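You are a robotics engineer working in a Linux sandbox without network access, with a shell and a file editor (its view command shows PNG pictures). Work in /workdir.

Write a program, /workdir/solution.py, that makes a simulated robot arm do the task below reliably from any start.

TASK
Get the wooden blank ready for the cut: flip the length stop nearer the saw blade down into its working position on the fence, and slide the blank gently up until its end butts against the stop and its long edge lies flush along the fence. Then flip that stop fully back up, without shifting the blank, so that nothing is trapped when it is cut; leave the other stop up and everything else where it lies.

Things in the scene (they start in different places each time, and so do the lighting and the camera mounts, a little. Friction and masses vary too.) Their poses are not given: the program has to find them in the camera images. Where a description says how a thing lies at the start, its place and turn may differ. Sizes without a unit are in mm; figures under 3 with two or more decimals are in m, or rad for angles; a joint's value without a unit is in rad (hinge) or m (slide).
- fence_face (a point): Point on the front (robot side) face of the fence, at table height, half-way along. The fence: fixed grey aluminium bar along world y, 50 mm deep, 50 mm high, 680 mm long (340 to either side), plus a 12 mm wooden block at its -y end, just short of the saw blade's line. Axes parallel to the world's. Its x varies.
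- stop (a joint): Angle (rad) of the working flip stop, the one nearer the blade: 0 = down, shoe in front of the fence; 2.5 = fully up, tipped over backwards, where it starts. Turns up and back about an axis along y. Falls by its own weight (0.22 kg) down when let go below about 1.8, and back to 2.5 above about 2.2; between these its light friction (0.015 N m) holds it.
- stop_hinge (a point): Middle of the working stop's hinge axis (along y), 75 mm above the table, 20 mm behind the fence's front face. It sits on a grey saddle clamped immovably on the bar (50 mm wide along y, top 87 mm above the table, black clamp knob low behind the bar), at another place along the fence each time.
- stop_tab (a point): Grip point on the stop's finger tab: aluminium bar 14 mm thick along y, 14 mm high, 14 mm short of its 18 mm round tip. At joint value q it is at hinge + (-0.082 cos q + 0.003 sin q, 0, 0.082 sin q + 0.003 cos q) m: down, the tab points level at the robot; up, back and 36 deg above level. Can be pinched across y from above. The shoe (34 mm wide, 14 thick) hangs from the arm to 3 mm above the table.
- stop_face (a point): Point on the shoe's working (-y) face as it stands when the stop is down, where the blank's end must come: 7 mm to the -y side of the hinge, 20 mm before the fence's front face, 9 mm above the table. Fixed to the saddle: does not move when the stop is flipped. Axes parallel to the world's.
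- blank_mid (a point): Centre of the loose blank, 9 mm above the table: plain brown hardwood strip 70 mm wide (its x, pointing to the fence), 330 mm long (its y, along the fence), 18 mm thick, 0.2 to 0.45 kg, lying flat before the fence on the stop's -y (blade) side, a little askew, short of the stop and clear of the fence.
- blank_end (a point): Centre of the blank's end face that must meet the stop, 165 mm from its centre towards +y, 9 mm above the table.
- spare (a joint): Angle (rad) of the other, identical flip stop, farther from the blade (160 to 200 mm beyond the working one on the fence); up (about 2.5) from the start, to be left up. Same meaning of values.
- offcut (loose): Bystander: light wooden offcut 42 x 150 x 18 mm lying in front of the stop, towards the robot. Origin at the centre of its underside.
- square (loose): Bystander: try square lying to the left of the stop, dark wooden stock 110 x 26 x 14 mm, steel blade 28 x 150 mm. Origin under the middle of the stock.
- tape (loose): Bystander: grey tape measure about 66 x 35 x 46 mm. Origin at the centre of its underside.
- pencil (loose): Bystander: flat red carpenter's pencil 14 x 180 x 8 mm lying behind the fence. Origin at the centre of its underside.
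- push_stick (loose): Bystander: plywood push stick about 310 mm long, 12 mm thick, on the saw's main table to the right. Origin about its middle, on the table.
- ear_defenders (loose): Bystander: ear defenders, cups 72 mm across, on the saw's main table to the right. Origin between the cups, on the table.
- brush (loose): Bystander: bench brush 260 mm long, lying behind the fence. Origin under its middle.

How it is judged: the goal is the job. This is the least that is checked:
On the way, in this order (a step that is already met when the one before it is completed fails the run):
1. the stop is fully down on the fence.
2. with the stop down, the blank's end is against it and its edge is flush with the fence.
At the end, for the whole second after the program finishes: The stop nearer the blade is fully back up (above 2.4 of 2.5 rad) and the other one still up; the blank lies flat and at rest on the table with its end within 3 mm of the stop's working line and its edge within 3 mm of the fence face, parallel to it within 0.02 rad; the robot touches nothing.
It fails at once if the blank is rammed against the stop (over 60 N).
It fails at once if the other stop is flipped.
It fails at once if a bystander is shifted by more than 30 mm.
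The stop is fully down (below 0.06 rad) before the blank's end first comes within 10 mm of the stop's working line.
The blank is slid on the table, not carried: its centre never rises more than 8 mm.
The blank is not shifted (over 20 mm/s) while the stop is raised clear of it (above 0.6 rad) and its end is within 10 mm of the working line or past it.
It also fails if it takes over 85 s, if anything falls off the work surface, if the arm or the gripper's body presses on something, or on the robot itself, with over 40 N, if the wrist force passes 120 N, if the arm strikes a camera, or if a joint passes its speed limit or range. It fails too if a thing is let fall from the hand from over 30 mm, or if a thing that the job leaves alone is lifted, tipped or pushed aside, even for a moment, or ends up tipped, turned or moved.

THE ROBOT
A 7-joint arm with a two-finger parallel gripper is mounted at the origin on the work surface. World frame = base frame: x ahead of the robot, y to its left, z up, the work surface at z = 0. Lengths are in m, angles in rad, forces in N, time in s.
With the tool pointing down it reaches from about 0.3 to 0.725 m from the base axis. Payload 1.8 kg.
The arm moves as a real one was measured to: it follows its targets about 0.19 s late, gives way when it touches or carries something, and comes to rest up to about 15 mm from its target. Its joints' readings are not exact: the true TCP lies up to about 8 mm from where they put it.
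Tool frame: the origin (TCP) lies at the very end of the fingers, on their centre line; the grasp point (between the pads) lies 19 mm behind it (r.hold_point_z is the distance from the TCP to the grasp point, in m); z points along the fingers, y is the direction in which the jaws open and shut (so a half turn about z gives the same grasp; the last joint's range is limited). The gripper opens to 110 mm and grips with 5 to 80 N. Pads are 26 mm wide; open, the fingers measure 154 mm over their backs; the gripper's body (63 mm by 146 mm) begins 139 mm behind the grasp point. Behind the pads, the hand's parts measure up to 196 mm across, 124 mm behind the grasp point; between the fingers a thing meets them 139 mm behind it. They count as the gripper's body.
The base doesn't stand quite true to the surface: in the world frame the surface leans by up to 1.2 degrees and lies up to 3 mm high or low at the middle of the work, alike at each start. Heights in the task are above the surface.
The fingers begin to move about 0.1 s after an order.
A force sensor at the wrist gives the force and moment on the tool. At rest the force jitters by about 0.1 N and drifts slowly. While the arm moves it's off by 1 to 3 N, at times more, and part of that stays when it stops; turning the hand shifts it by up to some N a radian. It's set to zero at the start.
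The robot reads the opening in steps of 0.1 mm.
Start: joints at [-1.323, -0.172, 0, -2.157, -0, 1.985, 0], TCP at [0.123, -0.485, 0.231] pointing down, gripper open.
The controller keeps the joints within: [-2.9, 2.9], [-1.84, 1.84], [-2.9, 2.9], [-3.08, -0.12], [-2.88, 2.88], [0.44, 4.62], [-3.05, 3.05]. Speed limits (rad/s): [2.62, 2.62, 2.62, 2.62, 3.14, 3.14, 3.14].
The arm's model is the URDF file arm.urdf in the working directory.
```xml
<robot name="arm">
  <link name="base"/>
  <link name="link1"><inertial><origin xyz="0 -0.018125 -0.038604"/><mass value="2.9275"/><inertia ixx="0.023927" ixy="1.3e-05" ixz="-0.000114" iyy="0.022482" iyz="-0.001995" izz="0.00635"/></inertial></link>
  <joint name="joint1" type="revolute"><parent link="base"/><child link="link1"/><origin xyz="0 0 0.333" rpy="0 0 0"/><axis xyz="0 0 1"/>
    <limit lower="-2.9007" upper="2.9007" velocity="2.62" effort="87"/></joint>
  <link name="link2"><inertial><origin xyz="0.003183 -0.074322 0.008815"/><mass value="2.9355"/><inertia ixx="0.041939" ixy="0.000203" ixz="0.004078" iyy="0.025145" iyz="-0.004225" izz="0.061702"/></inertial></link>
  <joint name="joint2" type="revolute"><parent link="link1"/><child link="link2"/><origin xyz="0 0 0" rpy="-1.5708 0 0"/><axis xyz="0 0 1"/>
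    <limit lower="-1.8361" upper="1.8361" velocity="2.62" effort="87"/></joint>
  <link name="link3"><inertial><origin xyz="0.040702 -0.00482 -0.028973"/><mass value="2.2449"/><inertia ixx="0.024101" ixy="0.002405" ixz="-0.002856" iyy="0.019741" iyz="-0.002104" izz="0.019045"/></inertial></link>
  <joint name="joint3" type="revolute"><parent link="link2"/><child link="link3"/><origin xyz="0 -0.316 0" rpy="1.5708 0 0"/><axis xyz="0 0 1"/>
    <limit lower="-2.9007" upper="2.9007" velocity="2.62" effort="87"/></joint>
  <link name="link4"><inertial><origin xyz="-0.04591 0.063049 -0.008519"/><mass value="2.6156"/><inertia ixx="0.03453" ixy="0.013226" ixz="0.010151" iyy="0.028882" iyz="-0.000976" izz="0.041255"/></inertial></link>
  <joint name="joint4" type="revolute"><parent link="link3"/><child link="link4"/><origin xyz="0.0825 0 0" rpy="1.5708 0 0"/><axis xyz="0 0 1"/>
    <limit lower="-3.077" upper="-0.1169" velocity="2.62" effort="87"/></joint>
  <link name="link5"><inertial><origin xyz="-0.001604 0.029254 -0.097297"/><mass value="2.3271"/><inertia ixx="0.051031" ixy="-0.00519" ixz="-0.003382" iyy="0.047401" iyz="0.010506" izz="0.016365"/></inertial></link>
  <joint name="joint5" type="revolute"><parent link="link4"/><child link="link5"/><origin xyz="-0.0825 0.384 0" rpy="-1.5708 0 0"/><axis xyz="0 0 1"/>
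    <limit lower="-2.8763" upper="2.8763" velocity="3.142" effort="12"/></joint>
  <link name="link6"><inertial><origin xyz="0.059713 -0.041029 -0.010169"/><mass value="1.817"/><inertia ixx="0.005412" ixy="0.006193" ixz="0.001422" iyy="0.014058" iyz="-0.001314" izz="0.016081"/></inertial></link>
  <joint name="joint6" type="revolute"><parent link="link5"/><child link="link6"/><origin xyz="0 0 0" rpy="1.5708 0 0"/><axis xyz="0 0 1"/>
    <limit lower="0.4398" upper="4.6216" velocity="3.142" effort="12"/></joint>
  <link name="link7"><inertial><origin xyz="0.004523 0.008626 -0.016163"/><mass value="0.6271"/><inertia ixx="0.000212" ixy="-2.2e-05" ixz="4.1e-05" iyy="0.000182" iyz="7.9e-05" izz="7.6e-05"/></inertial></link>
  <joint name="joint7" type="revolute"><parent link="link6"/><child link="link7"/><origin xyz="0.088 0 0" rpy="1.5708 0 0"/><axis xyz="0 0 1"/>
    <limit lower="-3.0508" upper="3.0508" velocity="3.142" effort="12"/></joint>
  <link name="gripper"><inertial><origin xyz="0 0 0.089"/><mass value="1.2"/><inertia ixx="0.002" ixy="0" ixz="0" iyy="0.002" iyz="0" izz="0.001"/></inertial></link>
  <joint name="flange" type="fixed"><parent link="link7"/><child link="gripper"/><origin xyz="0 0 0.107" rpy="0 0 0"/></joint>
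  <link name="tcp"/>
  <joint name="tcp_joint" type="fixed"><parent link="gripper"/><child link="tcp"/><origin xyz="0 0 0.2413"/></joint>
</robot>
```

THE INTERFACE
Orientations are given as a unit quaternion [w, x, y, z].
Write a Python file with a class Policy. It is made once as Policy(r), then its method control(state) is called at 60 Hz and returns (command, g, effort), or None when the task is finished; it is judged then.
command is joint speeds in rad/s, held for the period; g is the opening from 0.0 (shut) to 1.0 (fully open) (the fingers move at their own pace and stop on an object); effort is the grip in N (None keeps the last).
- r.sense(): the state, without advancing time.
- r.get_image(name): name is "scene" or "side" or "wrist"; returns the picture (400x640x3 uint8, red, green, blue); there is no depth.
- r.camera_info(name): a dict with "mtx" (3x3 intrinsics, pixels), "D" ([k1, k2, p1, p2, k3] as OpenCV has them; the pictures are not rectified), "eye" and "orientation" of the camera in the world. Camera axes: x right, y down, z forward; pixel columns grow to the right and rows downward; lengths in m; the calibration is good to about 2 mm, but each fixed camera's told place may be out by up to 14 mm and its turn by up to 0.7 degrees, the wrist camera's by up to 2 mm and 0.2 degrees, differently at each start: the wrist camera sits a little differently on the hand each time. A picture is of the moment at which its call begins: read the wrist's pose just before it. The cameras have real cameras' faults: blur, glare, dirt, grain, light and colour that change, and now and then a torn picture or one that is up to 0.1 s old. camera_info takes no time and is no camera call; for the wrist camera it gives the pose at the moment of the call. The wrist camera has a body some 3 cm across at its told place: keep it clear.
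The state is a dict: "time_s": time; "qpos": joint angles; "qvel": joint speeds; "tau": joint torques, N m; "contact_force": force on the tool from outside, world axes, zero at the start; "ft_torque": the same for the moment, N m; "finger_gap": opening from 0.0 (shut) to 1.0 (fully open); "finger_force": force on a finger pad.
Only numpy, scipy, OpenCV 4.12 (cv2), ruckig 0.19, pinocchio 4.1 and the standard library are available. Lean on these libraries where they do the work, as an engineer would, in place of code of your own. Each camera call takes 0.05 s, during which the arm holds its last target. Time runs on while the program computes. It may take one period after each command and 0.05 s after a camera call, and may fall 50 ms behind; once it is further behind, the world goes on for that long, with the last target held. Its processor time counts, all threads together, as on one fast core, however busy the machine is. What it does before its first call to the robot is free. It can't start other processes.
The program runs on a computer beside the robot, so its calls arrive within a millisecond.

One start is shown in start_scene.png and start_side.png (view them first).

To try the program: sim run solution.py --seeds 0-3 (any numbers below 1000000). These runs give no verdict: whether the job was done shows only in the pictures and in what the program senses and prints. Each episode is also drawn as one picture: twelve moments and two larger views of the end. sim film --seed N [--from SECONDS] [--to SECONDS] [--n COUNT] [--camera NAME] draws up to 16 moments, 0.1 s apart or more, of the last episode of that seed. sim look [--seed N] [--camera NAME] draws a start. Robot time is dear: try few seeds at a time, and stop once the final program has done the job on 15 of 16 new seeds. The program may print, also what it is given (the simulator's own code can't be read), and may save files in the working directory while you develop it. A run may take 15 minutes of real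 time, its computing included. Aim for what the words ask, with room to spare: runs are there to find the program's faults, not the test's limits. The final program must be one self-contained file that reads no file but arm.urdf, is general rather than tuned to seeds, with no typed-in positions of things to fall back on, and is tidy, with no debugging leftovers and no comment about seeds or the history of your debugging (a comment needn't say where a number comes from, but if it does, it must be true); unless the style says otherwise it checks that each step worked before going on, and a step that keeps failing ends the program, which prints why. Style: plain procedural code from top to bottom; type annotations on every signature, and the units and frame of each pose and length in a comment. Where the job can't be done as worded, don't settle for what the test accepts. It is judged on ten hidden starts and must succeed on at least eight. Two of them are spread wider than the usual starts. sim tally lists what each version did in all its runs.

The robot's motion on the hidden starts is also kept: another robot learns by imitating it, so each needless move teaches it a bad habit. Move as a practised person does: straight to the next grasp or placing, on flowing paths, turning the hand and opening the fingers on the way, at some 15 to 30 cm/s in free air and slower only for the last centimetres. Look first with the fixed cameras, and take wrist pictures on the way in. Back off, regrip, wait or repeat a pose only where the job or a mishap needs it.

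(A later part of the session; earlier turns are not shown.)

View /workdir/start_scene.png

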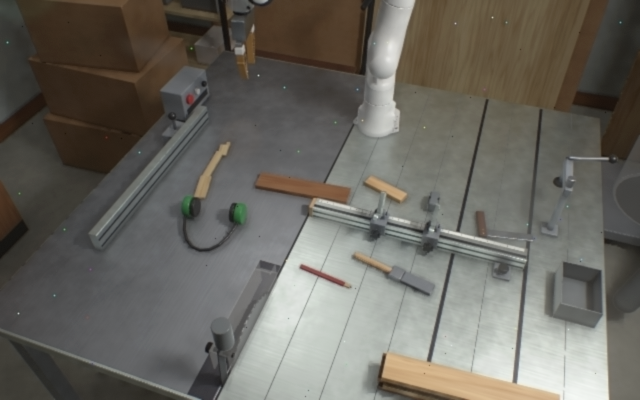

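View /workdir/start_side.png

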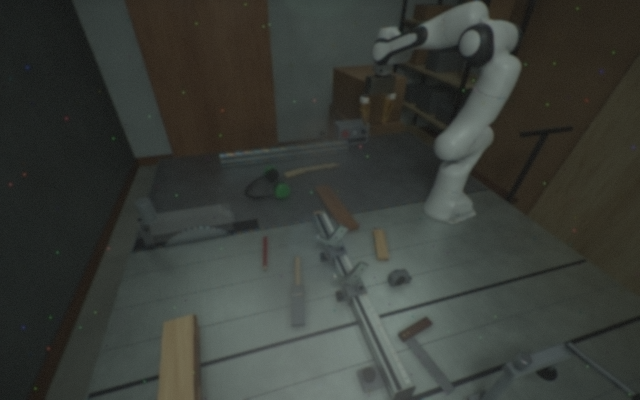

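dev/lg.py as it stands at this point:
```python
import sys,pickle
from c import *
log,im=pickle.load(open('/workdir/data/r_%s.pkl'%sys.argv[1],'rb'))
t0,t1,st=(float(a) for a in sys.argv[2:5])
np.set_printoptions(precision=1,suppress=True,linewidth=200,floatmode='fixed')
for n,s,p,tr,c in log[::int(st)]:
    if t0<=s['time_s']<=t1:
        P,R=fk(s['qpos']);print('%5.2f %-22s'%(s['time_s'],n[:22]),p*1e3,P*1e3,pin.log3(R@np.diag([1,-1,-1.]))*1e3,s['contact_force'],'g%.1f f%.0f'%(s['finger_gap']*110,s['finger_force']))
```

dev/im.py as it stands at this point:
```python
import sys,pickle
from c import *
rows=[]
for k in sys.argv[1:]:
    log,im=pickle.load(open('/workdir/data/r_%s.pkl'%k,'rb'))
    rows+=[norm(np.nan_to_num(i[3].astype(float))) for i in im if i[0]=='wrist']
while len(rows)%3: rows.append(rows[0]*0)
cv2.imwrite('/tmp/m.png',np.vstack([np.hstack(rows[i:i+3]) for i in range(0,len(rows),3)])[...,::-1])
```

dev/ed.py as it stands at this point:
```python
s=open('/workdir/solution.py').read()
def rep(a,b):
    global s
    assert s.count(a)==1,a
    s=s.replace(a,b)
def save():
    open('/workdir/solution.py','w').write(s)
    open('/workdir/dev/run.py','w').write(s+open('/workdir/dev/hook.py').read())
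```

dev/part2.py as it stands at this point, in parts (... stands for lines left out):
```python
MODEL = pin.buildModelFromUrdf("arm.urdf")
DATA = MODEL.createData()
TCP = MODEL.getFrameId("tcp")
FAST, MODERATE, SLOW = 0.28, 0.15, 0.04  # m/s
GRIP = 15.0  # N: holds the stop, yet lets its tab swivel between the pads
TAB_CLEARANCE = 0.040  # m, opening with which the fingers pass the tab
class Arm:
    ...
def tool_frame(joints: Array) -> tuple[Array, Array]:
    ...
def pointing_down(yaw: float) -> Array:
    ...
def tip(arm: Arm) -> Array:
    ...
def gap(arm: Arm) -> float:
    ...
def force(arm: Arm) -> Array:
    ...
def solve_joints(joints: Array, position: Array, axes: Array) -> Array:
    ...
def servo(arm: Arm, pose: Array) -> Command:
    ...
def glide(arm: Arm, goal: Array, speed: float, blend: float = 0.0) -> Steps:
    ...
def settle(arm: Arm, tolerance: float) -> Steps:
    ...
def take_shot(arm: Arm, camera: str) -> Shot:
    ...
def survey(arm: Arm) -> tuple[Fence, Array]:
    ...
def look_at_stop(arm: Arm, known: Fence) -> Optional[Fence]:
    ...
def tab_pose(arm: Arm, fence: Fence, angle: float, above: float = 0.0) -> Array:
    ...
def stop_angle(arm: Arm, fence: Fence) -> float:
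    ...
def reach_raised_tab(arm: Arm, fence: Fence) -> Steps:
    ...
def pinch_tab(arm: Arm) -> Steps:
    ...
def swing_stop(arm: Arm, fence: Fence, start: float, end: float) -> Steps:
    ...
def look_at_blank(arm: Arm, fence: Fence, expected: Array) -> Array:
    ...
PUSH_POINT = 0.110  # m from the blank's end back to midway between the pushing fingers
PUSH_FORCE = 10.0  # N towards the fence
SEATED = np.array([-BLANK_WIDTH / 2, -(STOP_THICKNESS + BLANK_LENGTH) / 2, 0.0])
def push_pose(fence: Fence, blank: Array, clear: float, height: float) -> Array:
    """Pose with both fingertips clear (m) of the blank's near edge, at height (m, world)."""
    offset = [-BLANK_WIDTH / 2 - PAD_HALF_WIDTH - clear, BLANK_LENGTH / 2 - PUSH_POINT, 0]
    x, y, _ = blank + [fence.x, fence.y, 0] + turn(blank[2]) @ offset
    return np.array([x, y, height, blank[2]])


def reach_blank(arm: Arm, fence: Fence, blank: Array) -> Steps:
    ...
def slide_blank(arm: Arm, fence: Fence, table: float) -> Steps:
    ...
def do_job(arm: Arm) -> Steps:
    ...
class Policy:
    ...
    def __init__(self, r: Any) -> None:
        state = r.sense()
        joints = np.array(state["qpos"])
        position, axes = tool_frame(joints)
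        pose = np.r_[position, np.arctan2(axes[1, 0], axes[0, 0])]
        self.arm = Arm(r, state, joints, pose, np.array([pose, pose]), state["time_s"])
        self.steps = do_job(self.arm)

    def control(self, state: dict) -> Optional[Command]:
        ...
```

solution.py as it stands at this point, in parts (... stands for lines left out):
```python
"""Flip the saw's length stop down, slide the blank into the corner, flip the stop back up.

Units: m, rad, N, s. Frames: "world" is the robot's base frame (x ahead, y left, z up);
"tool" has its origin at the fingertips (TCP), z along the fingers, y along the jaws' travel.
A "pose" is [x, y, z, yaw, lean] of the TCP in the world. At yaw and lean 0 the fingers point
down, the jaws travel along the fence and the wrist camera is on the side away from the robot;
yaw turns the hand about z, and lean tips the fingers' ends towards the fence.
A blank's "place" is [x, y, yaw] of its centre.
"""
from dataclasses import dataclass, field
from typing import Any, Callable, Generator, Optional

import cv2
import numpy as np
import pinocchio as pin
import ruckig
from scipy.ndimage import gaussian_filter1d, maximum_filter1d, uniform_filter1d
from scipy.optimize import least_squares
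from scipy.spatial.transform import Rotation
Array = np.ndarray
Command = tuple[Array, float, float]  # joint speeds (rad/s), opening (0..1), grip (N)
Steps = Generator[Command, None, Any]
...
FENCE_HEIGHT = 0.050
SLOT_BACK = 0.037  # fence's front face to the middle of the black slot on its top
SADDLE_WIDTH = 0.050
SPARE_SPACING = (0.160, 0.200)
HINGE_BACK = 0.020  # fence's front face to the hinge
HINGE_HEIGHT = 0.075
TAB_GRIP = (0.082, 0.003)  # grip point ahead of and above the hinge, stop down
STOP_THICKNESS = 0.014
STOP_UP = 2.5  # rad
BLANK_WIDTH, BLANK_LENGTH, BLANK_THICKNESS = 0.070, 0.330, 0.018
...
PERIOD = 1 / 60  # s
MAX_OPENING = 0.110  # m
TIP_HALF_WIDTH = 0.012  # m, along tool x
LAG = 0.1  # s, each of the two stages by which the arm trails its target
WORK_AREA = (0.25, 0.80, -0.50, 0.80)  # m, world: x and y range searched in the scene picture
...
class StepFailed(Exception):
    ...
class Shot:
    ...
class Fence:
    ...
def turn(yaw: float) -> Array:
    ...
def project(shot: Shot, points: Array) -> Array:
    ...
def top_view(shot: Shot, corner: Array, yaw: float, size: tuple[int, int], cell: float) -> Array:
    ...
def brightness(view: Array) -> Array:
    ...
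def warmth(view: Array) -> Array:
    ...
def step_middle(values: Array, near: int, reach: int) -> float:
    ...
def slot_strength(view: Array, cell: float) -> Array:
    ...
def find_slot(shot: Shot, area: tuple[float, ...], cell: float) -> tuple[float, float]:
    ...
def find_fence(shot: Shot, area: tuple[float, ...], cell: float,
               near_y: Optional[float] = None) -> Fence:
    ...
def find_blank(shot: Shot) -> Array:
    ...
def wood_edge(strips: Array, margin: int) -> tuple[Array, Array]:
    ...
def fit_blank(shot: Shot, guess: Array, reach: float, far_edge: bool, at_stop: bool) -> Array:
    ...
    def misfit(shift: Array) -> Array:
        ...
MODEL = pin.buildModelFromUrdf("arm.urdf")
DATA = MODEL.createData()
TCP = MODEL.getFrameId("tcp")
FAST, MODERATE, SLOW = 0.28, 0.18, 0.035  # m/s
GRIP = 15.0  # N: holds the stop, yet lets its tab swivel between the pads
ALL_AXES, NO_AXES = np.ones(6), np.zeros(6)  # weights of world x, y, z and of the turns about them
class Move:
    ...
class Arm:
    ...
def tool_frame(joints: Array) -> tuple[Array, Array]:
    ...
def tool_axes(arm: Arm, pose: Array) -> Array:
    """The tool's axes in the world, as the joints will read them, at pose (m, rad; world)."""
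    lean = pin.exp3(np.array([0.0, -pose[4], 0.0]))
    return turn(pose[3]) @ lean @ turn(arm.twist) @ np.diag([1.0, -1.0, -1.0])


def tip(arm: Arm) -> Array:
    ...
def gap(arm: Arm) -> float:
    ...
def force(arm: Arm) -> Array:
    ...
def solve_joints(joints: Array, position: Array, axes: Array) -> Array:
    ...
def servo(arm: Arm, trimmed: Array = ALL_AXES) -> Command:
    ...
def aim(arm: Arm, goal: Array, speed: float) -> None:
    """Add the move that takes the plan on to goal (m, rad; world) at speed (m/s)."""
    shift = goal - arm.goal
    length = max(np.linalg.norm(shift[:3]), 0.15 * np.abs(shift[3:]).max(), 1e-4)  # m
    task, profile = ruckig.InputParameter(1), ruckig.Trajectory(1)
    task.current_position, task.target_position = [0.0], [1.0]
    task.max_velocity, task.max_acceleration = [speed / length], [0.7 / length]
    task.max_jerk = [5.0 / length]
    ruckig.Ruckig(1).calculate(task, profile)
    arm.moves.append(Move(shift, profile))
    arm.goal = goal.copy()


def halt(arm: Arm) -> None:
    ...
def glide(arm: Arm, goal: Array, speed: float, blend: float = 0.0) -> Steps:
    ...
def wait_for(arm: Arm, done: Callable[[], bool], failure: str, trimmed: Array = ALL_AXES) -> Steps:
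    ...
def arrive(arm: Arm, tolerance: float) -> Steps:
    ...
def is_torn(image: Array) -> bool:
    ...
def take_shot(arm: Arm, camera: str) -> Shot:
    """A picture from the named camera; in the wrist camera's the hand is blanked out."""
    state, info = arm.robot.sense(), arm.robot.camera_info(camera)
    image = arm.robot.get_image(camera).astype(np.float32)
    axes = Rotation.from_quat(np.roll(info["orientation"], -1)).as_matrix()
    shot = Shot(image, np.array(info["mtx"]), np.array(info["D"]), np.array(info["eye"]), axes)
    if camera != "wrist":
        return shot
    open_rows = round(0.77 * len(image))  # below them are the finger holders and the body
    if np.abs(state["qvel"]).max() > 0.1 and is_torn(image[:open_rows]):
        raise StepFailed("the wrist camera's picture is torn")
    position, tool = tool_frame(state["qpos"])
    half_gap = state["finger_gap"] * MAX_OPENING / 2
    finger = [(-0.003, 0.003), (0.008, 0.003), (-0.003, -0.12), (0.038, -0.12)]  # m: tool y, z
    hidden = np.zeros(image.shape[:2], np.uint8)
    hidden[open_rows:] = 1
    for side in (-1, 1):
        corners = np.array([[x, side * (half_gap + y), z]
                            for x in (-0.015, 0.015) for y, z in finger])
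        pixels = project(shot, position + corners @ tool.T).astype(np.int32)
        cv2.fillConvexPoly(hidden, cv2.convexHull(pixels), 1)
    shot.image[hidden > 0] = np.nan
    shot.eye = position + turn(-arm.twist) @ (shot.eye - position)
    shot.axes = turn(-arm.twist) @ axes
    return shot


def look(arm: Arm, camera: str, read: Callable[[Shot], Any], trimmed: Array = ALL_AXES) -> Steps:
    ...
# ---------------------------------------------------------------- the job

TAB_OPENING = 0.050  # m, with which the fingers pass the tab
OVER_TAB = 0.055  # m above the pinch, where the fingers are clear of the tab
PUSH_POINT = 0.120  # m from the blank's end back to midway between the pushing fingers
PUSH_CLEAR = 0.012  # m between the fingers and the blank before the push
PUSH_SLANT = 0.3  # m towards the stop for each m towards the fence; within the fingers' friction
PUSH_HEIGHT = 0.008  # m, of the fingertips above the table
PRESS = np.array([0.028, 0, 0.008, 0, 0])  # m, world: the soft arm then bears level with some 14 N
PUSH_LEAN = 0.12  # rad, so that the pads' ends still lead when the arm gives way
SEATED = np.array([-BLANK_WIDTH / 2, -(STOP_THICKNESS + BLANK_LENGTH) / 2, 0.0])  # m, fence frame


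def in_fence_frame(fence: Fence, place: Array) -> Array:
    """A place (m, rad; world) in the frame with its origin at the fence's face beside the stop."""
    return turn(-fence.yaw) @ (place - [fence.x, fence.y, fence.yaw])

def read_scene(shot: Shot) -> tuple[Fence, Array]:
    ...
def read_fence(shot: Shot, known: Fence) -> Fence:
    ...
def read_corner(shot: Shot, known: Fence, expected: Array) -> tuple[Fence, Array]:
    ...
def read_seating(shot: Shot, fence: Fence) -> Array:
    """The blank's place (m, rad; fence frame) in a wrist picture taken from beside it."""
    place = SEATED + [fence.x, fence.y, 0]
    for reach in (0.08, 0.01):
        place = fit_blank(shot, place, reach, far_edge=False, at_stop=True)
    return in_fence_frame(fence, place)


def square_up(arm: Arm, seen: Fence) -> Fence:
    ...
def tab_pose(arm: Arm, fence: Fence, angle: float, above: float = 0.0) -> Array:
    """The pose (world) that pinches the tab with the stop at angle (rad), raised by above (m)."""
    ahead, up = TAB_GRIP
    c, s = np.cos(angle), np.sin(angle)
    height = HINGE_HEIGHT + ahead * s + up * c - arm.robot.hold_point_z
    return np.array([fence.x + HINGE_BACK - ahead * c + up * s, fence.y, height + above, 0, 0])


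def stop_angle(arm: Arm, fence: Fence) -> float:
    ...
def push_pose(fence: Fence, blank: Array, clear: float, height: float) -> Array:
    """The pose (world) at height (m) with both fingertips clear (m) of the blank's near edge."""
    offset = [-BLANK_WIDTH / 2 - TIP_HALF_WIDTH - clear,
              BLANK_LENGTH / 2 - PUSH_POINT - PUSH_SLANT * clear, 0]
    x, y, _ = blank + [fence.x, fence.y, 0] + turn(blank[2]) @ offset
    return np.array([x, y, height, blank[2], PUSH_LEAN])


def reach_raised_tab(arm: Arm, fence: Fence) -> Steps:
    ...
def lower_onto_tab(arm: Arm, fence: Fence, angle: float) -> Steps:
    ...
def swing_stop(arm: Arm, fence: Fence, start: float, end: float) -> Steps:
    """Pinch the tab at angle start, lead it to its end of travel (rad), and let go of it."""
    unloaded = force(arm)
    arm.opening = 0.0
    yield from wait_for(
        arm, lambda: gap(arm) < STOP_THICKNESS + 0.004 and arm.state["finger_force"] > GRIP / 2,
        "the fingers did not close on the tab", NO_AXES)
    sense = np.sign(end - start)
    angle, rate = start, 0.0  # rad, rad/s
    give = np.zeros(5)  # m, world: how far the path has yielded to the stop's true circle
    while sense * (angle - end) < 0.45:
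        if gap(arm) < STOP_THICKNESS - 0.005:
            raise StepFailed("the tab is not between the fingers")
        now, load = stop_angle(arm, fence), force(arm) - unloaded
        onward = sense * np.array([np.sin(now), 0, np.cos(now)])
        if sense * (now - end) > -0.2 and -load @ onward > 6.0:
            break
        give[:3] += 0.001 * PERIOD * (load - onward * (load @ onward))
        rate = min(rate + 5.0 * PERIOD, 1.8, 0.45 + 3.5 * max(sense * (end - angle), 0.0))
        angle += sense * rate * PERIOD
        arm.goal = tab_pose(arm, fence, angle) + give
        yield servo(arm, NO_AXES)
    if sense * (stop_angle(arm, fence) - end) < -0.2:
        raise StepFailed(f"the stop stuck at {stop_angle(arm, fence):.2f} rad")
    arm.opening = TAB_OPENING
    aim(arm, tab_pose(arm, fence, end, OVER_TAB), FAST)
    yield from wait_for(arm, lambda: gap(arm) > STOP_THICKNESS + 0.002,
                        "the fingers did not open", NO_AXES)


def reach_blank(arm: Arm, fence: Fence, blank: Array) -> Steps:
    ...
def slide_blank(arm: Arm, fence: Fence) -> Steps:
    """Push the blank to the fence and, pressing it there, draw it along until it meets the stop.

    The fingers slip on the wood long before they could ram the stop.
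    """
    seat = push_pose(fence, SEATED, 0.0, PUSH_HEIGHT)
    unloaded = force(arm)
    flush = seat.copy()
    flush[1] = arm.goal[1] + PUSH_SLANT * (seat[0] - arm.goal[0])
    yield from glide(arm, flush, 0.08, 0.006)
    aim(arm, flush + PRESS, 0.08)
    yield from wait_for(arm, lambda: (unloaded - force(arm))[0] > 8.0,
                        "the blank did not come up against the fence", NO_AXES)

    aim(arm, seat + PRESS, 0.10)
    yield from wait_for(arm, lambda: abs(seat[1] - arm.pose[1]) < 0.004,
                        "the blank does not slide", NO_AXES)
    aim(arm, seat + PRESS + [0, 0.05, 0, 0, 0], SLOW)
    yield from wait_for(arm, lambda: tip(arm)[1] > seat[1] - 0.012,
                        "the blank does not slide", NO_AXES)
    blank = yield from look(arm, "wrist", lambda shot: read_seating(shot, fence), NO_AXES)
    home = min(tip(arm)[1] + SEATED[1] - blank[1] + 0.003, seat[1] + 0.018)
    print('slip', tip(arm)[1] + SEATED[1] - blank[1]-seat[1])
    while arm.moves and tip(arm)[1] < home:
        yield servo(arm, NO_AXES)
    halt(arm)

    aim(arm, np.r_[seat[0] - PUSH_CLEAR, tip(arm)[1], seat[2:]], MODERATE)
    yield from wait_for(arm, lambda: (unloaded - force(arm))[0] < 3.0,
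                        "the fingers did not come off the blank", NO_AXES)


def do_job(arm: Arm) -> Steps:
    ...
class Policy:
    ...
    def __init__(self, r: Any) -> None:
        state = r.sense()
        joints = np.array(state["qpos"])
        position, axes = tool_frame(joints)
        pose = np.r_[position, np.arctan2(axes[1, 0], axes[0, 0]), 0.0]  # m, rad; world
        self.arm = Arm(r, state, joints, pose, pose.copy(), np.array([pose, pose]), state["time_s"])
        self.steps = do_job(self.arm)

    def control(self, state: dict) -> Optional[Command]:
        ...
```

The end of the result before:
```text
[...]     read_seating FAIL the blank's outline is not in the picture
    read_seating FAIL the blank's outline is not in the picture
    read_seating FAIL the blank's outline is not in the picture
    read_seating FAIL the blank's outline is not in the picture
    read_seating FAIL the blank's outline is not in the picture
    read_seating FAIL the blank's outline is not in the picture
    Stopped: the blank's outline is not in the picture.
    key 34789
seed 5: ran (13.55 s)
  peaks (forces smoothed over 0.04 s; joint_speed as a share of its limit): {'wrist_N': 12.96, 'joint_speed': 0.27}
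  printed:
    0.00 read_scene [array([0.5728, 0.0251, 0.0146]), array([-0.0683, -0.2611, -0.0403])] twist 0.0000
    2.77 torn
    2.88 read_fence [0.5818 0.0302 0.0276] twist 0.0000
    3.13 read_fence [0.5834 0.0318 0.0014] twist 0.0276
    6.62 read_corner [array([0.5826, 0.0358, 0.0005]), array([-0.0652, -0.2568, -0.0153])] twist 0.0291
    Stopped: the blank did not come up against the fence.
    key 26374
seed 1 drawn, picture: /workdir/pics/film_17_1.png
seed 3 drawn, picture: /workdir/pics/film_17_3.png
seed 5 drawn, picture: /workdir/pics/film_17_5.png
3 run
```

```bash
cd /workdir/dev; python3 lg.py 22410 8.6 12 6; python3 im.py 22410
```

View /workdir/pics/film_17_5.png

View /tmp/m.png

```text
 8.65 reach_blank:wait_for   [407.4 -50.5  28.3 -42.0 120.0] [410.0 -46.7  65.1] [  -1.5 -119.9  -18.5] [-0.3  2.6  0.8] g109.9 f0
 8.75 reach_blank:wait_for   [407.4 -50.5  15.3 -42.0 120.0] [407.3 -50.1  50.0] [  -5.8 -125.4  -15.0] [0.5 2.7 0.6] g109.9 f0
 8.85 reach_blank:wait_for   [407.4 -50.5   9.1 -42.0 120.0] [406.3 -49.5  33.4] [  -7.8 -123.6  -12.0] [0.6 2.8 0.2] g109.9 f0
 8.95 reach_blank:wait_for   [407.4 -50.5   8.0 -42.0 120.0] [405.5 -48.1  18.2] [  -6.7 -117.0  -11.1] [ 0.5  3.8 -0.8] g109.9 f0
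 9.05 slide_blank:glide      [408.2 -50.3   8.0 -41.5 120.0] [403.5 -48.3   7.5] [  -6.1 -109.0  -11.3] [ 1.1  3.7 -1.3] g109.9 f0
 9.15 slide_blank:glide      [413.1 -48.8   8.0 -38.4 120.0] [403.0 -50.0   4.0] [  -6.1 -105.2  -12.0] [ 0.4  3.4 -0.5] g109.9 f0
 9.25 slide_blank:glide      [420.7 -46.6   8.0 -33.7 120.0] [407.2 -51.4   6.4] [  -6.5 -111.8  -11.5] [0.5 3.2 0.4] g109.9 f0
 9.35 slide_blank:glide      [428.3 -44.3   8.0 -28.9 120.0] [415.2 -50.6  10.9] [  -6.9 -124.0   -8.1] [0.1 2.5 0.6] g109.9 f0
 9.45 slide_blank:glide      [436.0 -42.0   8.0 -24.1 120.0] [423.8 -47.3  14.5] [  -7.2 -134.4   -1.3] [-0.1  3.8  1.3] g109.9 f0
 9.55 slide_blank:glide      [443.7 -39.7   8.0 -19.3 120.0] [430.7 -43.7  14.8] [  -7.1 -137.2    6.7] [-0.2  3.9  2.3] g109.9 f1
 9.65 slide_blank:glide      [451.3 -37.4   8.0 -14.5 120.0] [437.8 -41.7  13.4] [  -7.1 -136.6   12.1] [-1.7  3.0  5.5] g109.9 f3
 9.75 slide_blank:glide      [459.0 -35.1   8.0  -9.7 120.0] [446.8 -40.9  13.2] [  -7.5 -138.2   15.7] [-1.6  3.2  6.6] g109.9 f3
 9.85 slide_blank:glide      [466.7 -32.8   8.0  -4.9 120.0] [455.4 -39.8  13.3] [  -7.2 -136.1   19.5] [-1.2  2.7  6.3] g109.9 f3
 9.95 slide_blank:wait_for   [473.0 -30.9   8.1  -1.1 120.0] [463.1 -38.0  13.1] [  -6.7 -132.7   24.8] [-1.5  2.7  6.6] g109.9 f3
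10.05 slide_blank:wait_for   [478.1 -30.4   9.0  -0.0 120.0] [470.5 -36.0  12.9] [  -6.3 -131.6   30.4] [-1.1  2.7  8.4] g109.9 f4
10.15 slide_blank:wait_for   [485.3 -30.4  11.1   0.0 120.0] [474.4 -34.8  12.4] [  -5.4 -126.0   33.6] [-6.1  0.9 12.6] g109.9 f8
10.25 slide_blank:wait_for   [493.0 -30.4  13.3   0.0 120.0] [474.9 -34.7  13.0] [  -4.2 -116.0   33.7] [-6.3  1.3  8.8] g109.9 f7
10.35 slide_blank:wait_for   [499.8 -30.4  15.2   0.0 120.0] [477.0 -34.6  13.4] [  -3.4 -109.4   34.3] [-7.8  1.0  7.4] g109.9 f8
10.45 slide_blank:wait_for   [502.4 -29.1  16.0   0.0 120.0] [478.8 -34.4  13.0] [ -2.3 -98.2  38.5] [-12.8  -0.0  11.7] g109.9 f11
10.55 slide_blank:wait_for   [502.5 -22.6  16.0   0.0 120.0] [479.3 -34.3  13.5] [ -0.8 -84.7  40.0] [-14.2  -1.3   9.9] g109.9 f11
10.65 slide_blank:wait_for   [502.5 -12.9  16.0   0.0 120.0] [484.8 -33.6  16.5] [ -0.9 -89.7  39.9] [-3.7  1.5  3.9] g109.9 f2
10.75 slide_blank:wait_for   [502.5  -2.9  16.0   0.0 120.0] [500.8 -26.8  21.1] [  -1.4 -116.4   39.0] [1.5 2.8 0.9] g109.9 f0
10.85 slide_blank:wait_for   [502.5   7.1  16.0   0.0 120.0] [507.7 -13.2  19.1] [   2.3 -120.2   39.0] [1.0 4.1 2.0] g109.9 f0
10.95 slide_blank:wait_for   [502.5  17.1  16.0   0.0 120.0] [508.5  -2.2  17.8] [   4.8 -118.6   38.0] [-3.4  0.4 11.2] g109.9 f5
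11.05 slide_blank:wait_for   [502.5  26.1  16.0   0.0 120.0] [508.7   4.3  18.2] [   4.9 -119.1   36.0] [-1.8  0.2  8.1] g109.9 f4
11.15 slide_blank:wait_for   [502.5  30.7  16.0   0.0 120.0] [508.6  11.8  18.2] [   4.1 -119.0   35.8] [-0.4 -0.1  8.0] g109.9 f4
11.30 slide_blank:look       [502.5  34.0  16.0   0.0 120.0] [508.2  25.6  18.4] [   5.3 -119.3   35.8] [0.2 2.0 7.9] g109.9 f4
11.45 slide_blank:look       [502.5  37.5  16.0   0.0 120.0] [508.0  33.5  18.5] [   6.9 -119.6   35.7] [0.8 1.6 7.1] g109.9 f3
11.65 do_job:glide           [501.7  38.3  15.8   0.0 120.0] [508.0  34.2  18.5] [   6.3 -119.7   34.8] [0.8 1.6 7.2] g109.9 f3
11.75 do_job:glide           [495.9  43.4  14.7   0.2 120.0] [508.0  34.4  18.5] [   5.3 -119.7   34.7] [0.9 0.7 7.2] g109.9 f3
11.85 do_job:glide           [484.5  53.0  12.5   0.6 120.0] [507.7  36.1  18.4] [   3.2 -119.6   33.5] [ 1.3 -0.2  8.9] g109.9 f4
11.95 do_job:glide           [472.0  62.9  10.1   0.9 120.0] [506.2  41.5  18.2] [   1.2 -123.4   31.8] [ 3.1 -1.2 12.2] g109.9 f6
```

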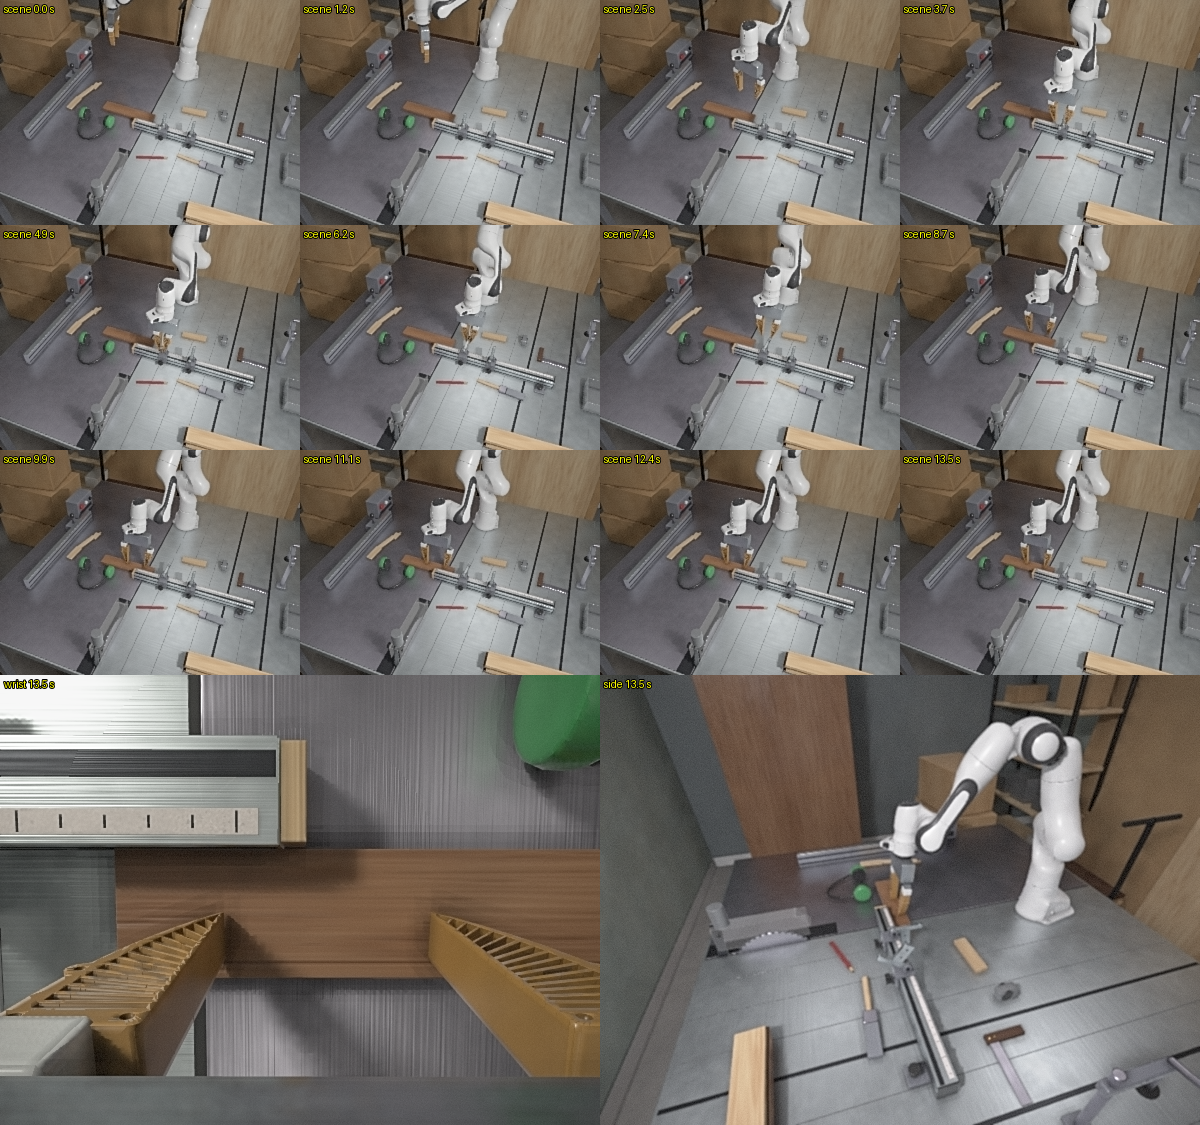

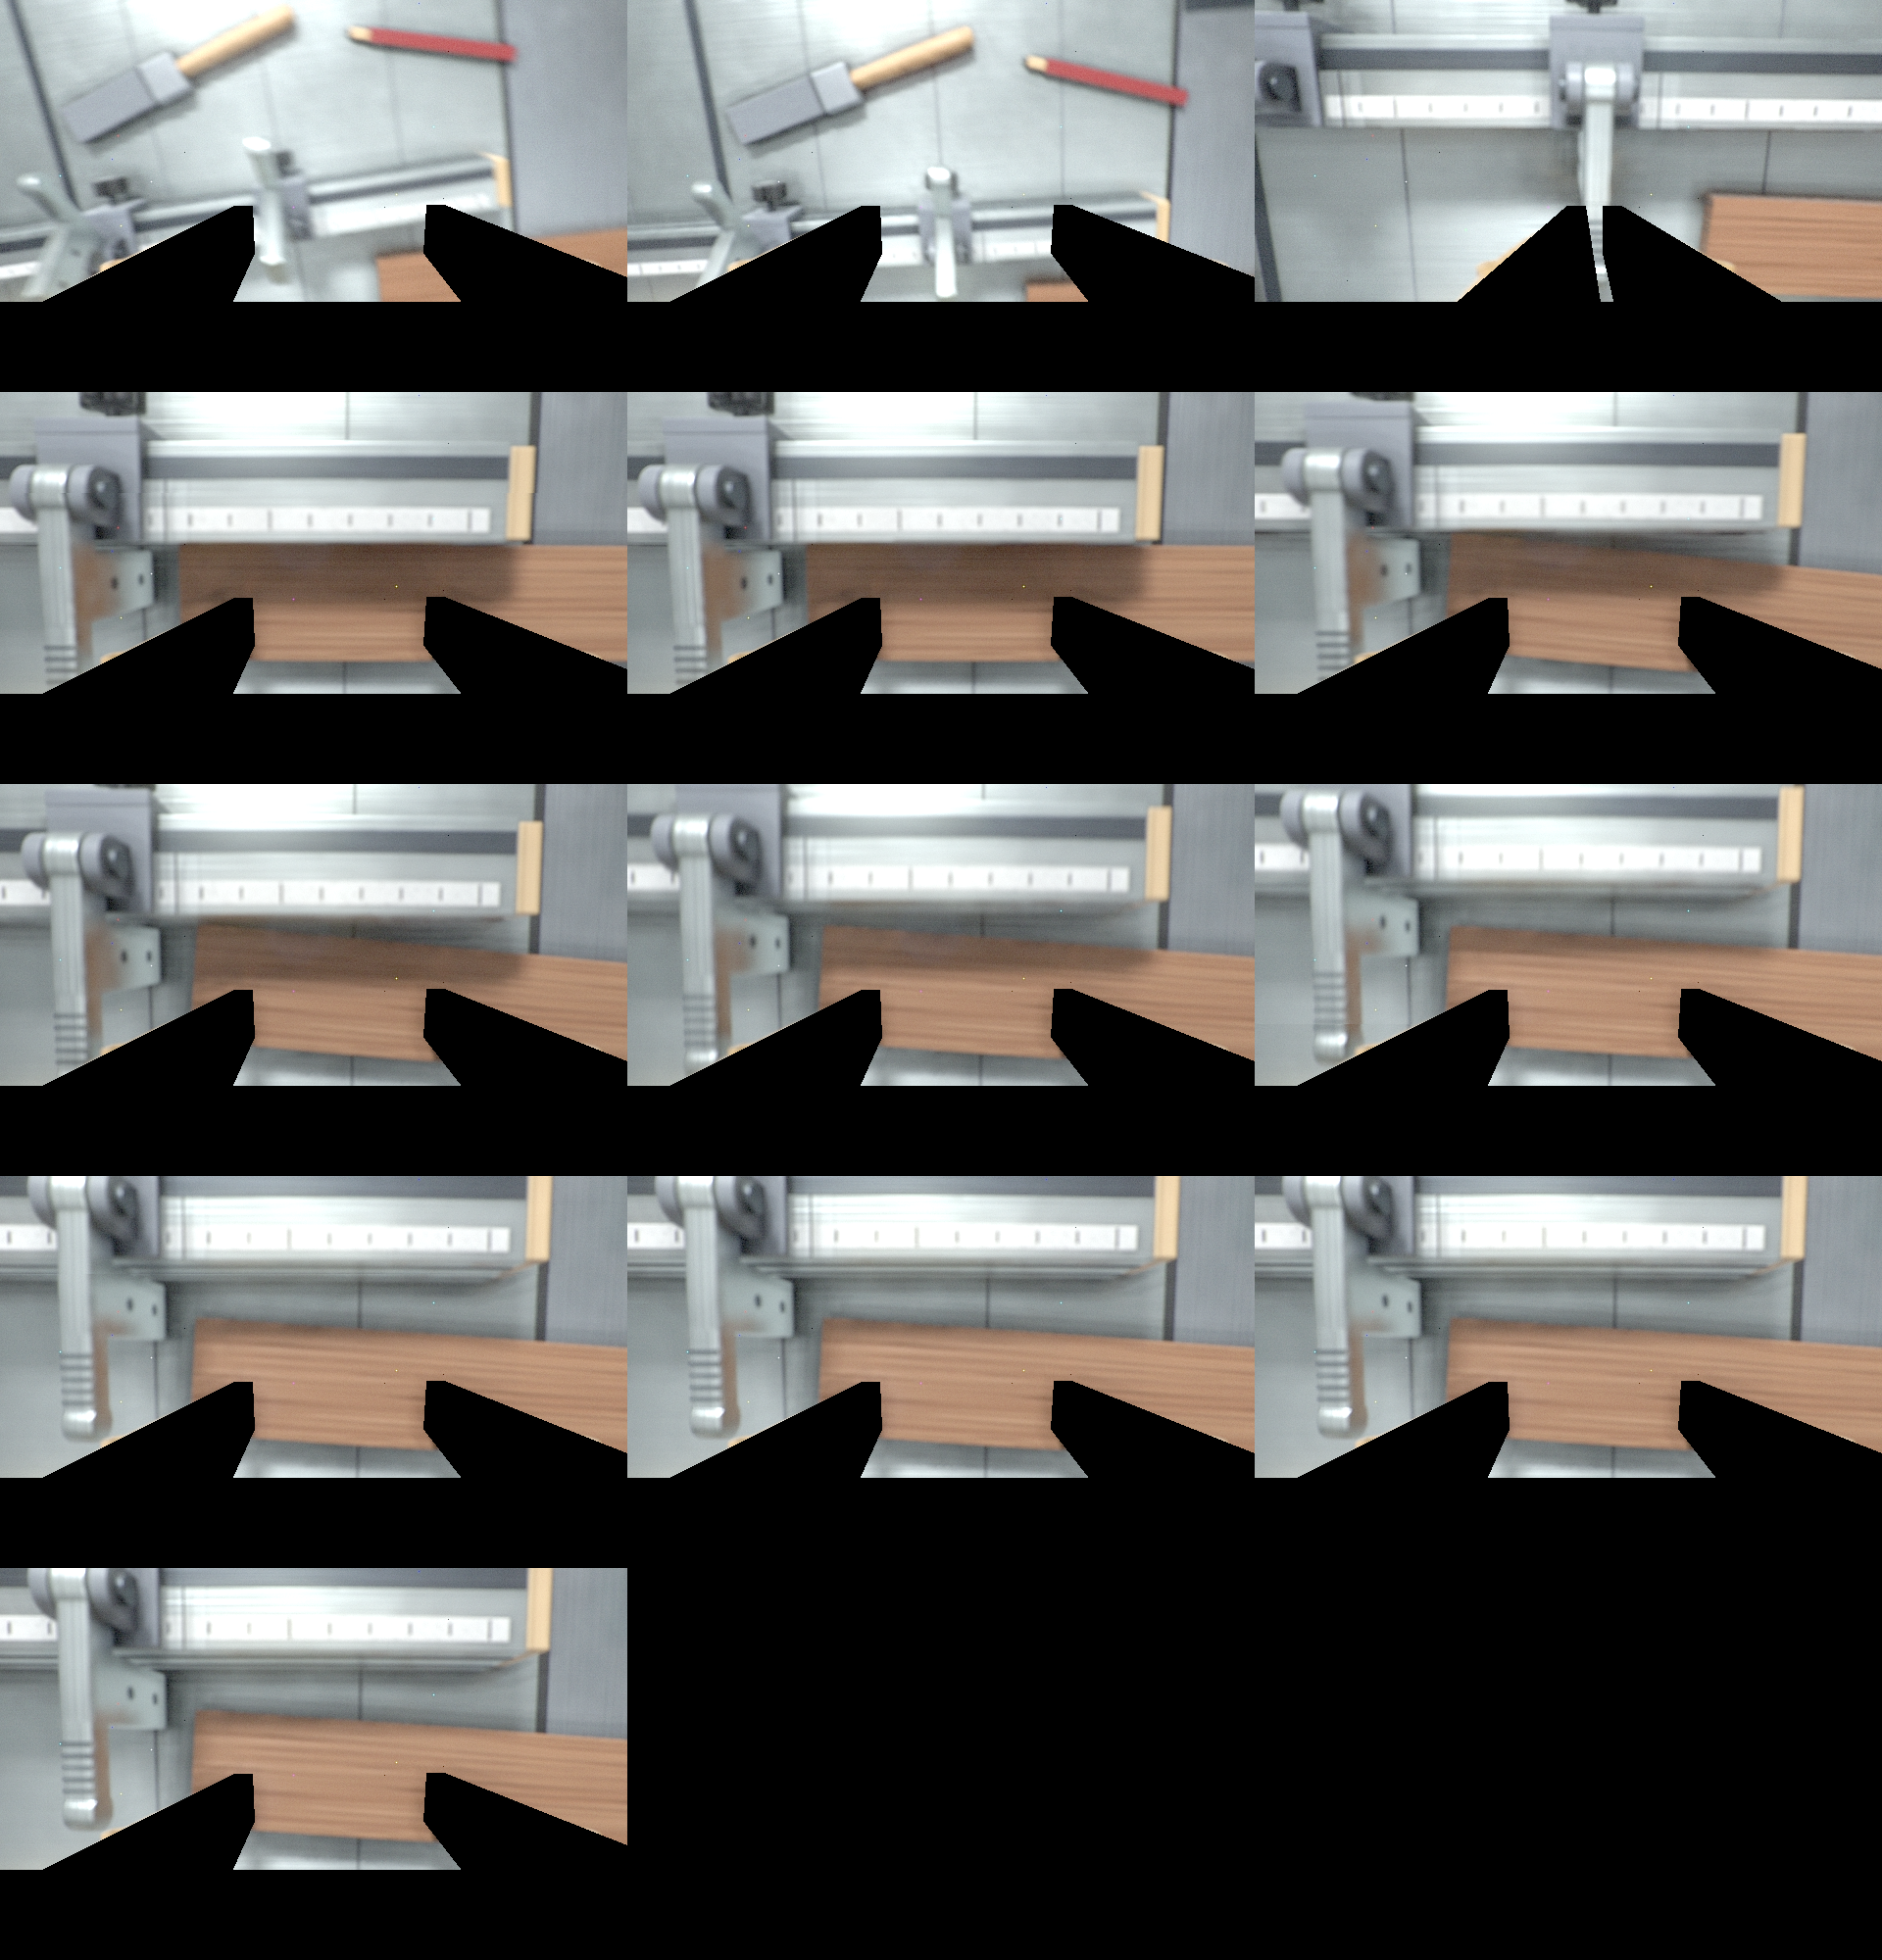

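```bash
cd /workdir/dev; python3 - <<'E'
import ed
from ed import rep,save
rep('''A "pose" is [x, y, z, yaw, lean] of the TCP in the world. At yaw and lean 0 the fingers point
down, the jaws travel along the fence and the wrist camera is on the side away from the robot;
yaw turns the hand about z, and lean tips the fingers' ends towards the fence.
''','''A "pose" is [x, y, z, yaw] of the TCP in the world, with the fingers pointing down. At yaw 0 the
jaws travel along the fence and the wrist camera is on the side away from the robot.
''')
rep('''    lean = pin.exp3(np.array([0.0, -pose[4], 0.0]))
    return turn(pose[3]) @ lean @ turn(arm.twist) @''','''    return turn(pose[3] + arm.twist) @''')
rep("2 x 5","2 x 4")
rep("0.15 * np.abs(shift[3:]).max()","0.15 * abs(shift[3])")
rep("PUSH_LEAN = 0.12  # rad, so that the pads' ends still lead when the arm gives way\n","")
rep("PUSH_HEIGHT = 0.008","PUSH_HEIGHT = 0.002")
rep("[0.028, 0, 0.008, 0, 0]","[0.028, 0, 0.005, 0]")
rep("height + above, 0, 0]","height + above, 0]")
rep(", blank[2], PUSH_LEAN]",", blank[2]]")
rep("give = np.zeros(5)","give = np.zeros(4)")
rep("[0, 0.05, 0, 0, 0]","[0, 0.05, 0, 0]")
rep("axes[0, 0]), 0.0]","axes[0, 0])]")
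rep('''    place = SEATED + [fence.x, fence.y, 0]
    for reach in (0.08, 0.01):''','''    place = SEATED + [fence.x, fence.y - 0.03, 0]  # keeps the search off the mirroring stop
    for reach in (0.035, 0.008):''')
rep('.max() > 0.1 and is_torn','.max() > 0.2 and is_torn')
save()
E
cd ..; sim run dev/run.py --seeds 1,3,5;cd dev; python3 lg.py 22410 8.6 13 6
```

```text
seed 1: ran (19.07 s)
  peaks (forces smoothed over 0.04 s; joint_speed as a share of its limit): {'wrist_N': 22.13, 'joint_speed': 0.31}
  printed:
    0.00 read_scene [array([0.5672, 0.1608, 0.0197]), array([-0.0893, -0.2465, -0.0482])] twist 0.0000
    3.10 torn
    3.22 read_fence [0.5554 0.1542 0.0341] twist 0.0000
    3.47 read_fence [ 0.5569  0.1551 -0.0028] twist 0.0341
    6.90 read_corner [array([0.5565, 0.1576, 0.001 ]), array([-0.0919, -0.2519, -0.042 ])] twist 0.0314
    11.23 read_seating [-0.0345 -0.1857  0.0043] twist 0.0324
    slip 0.0017959201242614409
    12.43 torn
    12.55 read_seating [-0.0355 -0.1717  0.0037] twist 0.0324
    key 22410
seed 3: ran (19.38 s)
  peaks (forces smoothed over 0.04 s; joint_speed as a share of its limit): {'wrist_N': 26.44, 'joint_speed': 0.25}
  printed:
    0.00 read_scene [array([0.5343, 0.1043, 0.0131]), array([-0.0894, -0.2793, -0.0313])] twist 0.0000
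    2.88 read_fence [0.527  0.1016 0.0302] twist 0.0000
    3.13 torn
    3.25 read_fence [0.529  0.1016 0.0038] twist 0.0302
    6.75 read_corner [array([ 0.5291,  0.1041, -0.0039]), array([-0.087 , -0.2757, -0.0005])] twist 0.0340
    11.43 read_seating [-0.0347 -0.1884  0.0049] twist 0.0301
    slip 0.0044187748608826155
    12.87 read_seating [-0.0357 -0.1727  0.0039] twist 0.0301
    key 34789
seed 5: ran (18.37 s, 0.06 s of it while the program computed)
  peaks (forces smoothed over 0.04 s; joint_speed as a share of its limit): {'wrist_N': 26.16, 'joint_speed': 0.27}
  printed:
    0.00 read_scene [array([0.5728, 0.0251, 0.0146]), array([-0.0683, -0.2611, -0.0403])] twist 0.0000
    2.83 read_fence [0.581  0.031  0.0304] twist 0.0000
    3.08 read_fence [ 0.5838  0.0318 -0.0042] twist 0.0304
    6.56 read_corner [array([0.5826, 0.0359, 0.0029]), array([-0.0651, -0.2565, -0.0147])] twist 0.0263
    10.62 read_seating [-0.034  -0.1878  0.0017] twist 0.0291
    slip 0.0037869474577451323
    11.89 read_seating [-0.0353 -0.1736  0.0015] twist 0.0291
    key 26374
seed 1 drawn, picture: /workdir/pics/film_20_1.png
seed 3 drawn, picture: /workdir/pics/film_20_3.png
seed 5 drawn, picture: /workdir/pics/film_20_5.png
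3 run
 8.65 reach_blank:wait_for   [407.4 -50.5  27.9 -42.0] [410.3 -46.6  65.5] [  5.3  -3.0 -20.6] [0.1 2.5 0.7] g109.9 f0
 8.75 reach_blank:wait_for   [407.4 -50.5  12.9 -42.0] [407.8 -50.1  49.8] [  1.5  -5.7 -18.7] [0.9 2.6 0.5] g109.9 f0
 8.85 reach_blank:wait_for   [407.4 -50.5   4.4 -42.0] [406.7 -49.9  32.1] [ -3.7  -3.2 -14.1] [1.0 2.8 0.0] g109.9 f0
 8.95 slide_blank:glide      [407.4 -50.5   2.1 -42.0] [406.0 -49.2  15.5] [ -6.9   3.5 -10.2] [ 0.7  3.9 -1.1] g109.9 f0
 9.05 slide_blank:glide      [408.7 -50.2   2.0 -41.2] [404.4 -49.3   3.5] [ -6.1  10.6 -10.9] [ 1.7  3.7 -1.6] g109.9 f0
 9.15 slide_blank:glide      [414.3 -48.5   2.0 -37.6] [403.9 -50.1  -0.8] [ -3.3  12.8 -12.5] [-2.0  4.9  5.6] g109.9 f4
 9.25 slide_blank:glide      [422.0 -46.2   2.0 -32.9] [408.0 -50.6   1.5] [ -2.7   6.1 -10.0] [0.7 3.4 0.1] g109.9 f0
 9.35 slide_blank:glide      [429.6 -43.9   2.0 -28.1] [415.6 -50.3   5.4] [-4.3 -5.3 -6.7] [0.3 2.6 0.3] g109.9 f0
 9.45 slide_blank:glide      [437.3 -41.6   2.0 -23.3] [424.1 -47.8   8.3] [ -4.9 -14.6  -0.1] [0.2 3.7 0.4] g109.9 f0
 9.55 slide_blank:glide      [445.0 -39.3   2.0 -18.5] [431.4 -44.5   7.9] [ -4.6 -17.1   7.1] [0.1 3.8 1.3] g109.9 f0
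 9.65 slide_blank:glide      [452.6 -37.0   2.0 -13.7] [438.5 -41.7   5.2] [ -3.9 -15.1  13.1] [0.2 3.2 0.6] g109.9 f0
 9.75 slide_blank:glide      [460.3 -34.7   2.0  -8.9] [445.5 -39.9   2.3] [-3.1 -9.4 17.7] [-0.1  3.5  0.8] g109.9 f0
 9.85 slide_blank:glide      [467.9 -32.4   2.0  -4.1] [453.3 -38.6   0.8] [-2.5 -4.7 21.7] [0.1 3.1 0.5] g109.9 f0
 9.95 slide_blank:wait_for   [473.9 -30.7   2.1  -0.7] [462.0 -37.0   1.0] [-2.1 -3.9 26.4] [ 0.4  3.3 -0.7] g109.9 f0
10.05 slide_blank:wait_for   [479.3 -30.4   2.8  -0.0] [470.3 -34.8   1.7] [-1.6 -5.3 31.7] [1.0 3.2 0.8] g109.9 f1
10.15 slide_blank:wait_for   [486.9 -30.4   4.2   0.0] [474.1 -33.3   1.7] [-0.7  0.2 35.2] [-2.3  2.4  2.8] g109.9 f2
10.25 slide_blank:wait_for   [494.7 -30.4   5.6   0.0] [474.2 -33.3   1.7] [ 0.2 11.5 35.3] [-4.5  2.9  1.3] g109.9 f3
10.35 slide_blank:wait_for   [500.9 -30.4   6.7   0.0] [474.4 -33.3   1.9] [ 1.2 23.0 35.2] [-8.1  2.1  2.2] g109.9 f5
10.45 slide_blank:wait_for   [502.5 -28.4   7.0   0.0] [474.5 -33.3   2.1] [ 2.4 36.7 35.2] [-11.7   1.7   3.6] g109.9 f6
10.55 slide_blank:wait_for   [502.5 -21.1   7.0   0.0] [474.6 -33.3   2.1] [ 3.4 48.5 35.2] [-14.2   1.0   4.8] g109.9 f8
10.65 slide_blank:wait_for   [502.5 -11.2   7.0   0.0] [474.6 -33.0   2.1] [ 3.8 53.6 34.2] [-15.6  -3.0   5.5] g109.9 f9
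10.75 slide_blank:wait_for   [502.5  -1.2   7.0   0.0] [474.7 -31.3   2.1] [ 3.6 54.0 33.6] [-16.9  -4.5   7.2] g109.9 f9
10.85 slide_blank:wait_for   [502.5   8.8   7.0   0.0] [474.8 -25.1   2.1] [ 3.0 55.2 33.5] [-18.1  -4.5   9.2] g109.9 f10
10.95 slide_blank:wait_for   [502.5  18.8   7.0   0.0] [474.8 -14.2   2.1] [ 1.9 56.8 33.8] [-16.9  -3.8   8.5] g109.9 f9
11.05 slide_blank:wait_for   [502.5  27.2   7.0   0.0] [474.9  -0.8   2.1] [ 1.1 57.3 34.1] [-17.9  -3.6   8.5] g109.9 f9
11.15 slide_blank:wait_for   [502.5  31.2   7.0   0.0] [474.9  11.4   2.2] [ 0.3 57.1 34.4] [-16.1  -2.6   6.6] g109.9 f9
11.30 slide_blank            [502.5  34.6   7.0   0.0] [474.9  22.2   2.3] [-0.6 56.6 34.7] [-15.1  -1.3   4.7] g109.9 f8
11.40 slide_blank            [502.5  38.1   7.0   0.0] [474.9  24.3   2.3] [-0.9 56.5 34.5] [-15.2  -2.4   5.4] g109.9 f8
11.50 slide_blank            [502.5  41.6   7.0   0.0] [474.9  24.7   2.3] [-0.9 56.4 34.4] [-15.4  -3.1   5.3] g109.9 f8
11.60 slide_blank            [502.5  45.1   7.0   0.0] [474.9  26.3   2.4] [-1.1 56.3 34.3] [-15.9  -3.2   5.6] g109.9 f8
11.70 slide_blank            [502.5  48.6   7.0   0.0] [475.0  30.2   2.4] [-1.6 56.1 34.4] [-15.7  -3.1   4.7] g109.9 f8
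11.80 slide_blank            [502.5  52.1   7.0   0.0] [474.8  35.0   2.1] [-2.1 56.4 34.2] [-13.1  -3.3   2.0] g109.9 f7
11.90 slide_blank:wait_for   [501.7  51.8   6.9   0.0] [474.9  38.4   1.2] [-2.6 57.6 34.1] [-15.7  -5.5   6.2] g109.9 f10
12.00 slide_blank:wait_for   [496.5  49.7   6.3   0.0] [474.9  38.8   1.1] [-2.7 57.8 33.7] [-15.7  -4.7   5.5] g109.9 f10
12.10 slide_blank:wait_for   [486.0  45.4   4.9   0.0] [474.9  38.8   1.1] [-2.8 57.8 33.8] [-15.6  -4.6   5.7] g109.9 f10
12.20 slide_blank:wait_for   [474.1  40.5   3.5   0.0] [474.4  38.7   0.9] [-3.0 58.4 33.7] [-10.6  -2.3   6.3] g109.9 f8
12.30 slide_blank:wait_for   [465.5  37.0   2.4   0.0] [474.1  38.6   0.7] [-2.7 51.6 33.6] [-7.2  0.1  6.6] g109.9 f7
12.40 slide_blank:wait_for   [462.7  35.8   2.0   0.0] [474.0  38.5   0.4] [-1.5 31.3 33.6] [-2.8  2.1  5.1] g109.9 f4
12.55 do_job:glide           [462.5  35.7   2.0   0.0] [473.1  38.1   0.8] [ 0.2  3.8 32.7] [1.3 3.8 1.3] g109.9 f0
12.70 do_job:glide           [462.5  35.7   3.3   0.0] [469.9  36.9   0.7] [ 0.1  3.0 30.4] [1.3 3.9 1.6] g109.9 f0
12.80 do_job:glide           [462.5  35.7  10.1   0.0] [468.9  36.3   0.7] [-0.0  3.8 29.3] [1.6 3.9 1.1] g109.9 f1
12.90 do_job:glide           [462.5  35.7  23.9   0.0] [468.2  36.0   1.4] [-0.1  3.0 29.0] [ 1.5  3.7 -0.4] g109.9 f0
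13.00 do_job:glide           [462.5  35.7  44.2   0.0] [468.0  35.9   5.3] [-0.0  0.2 28.9] [ 0.8  3.0 -1.0] g109.9 f0
```

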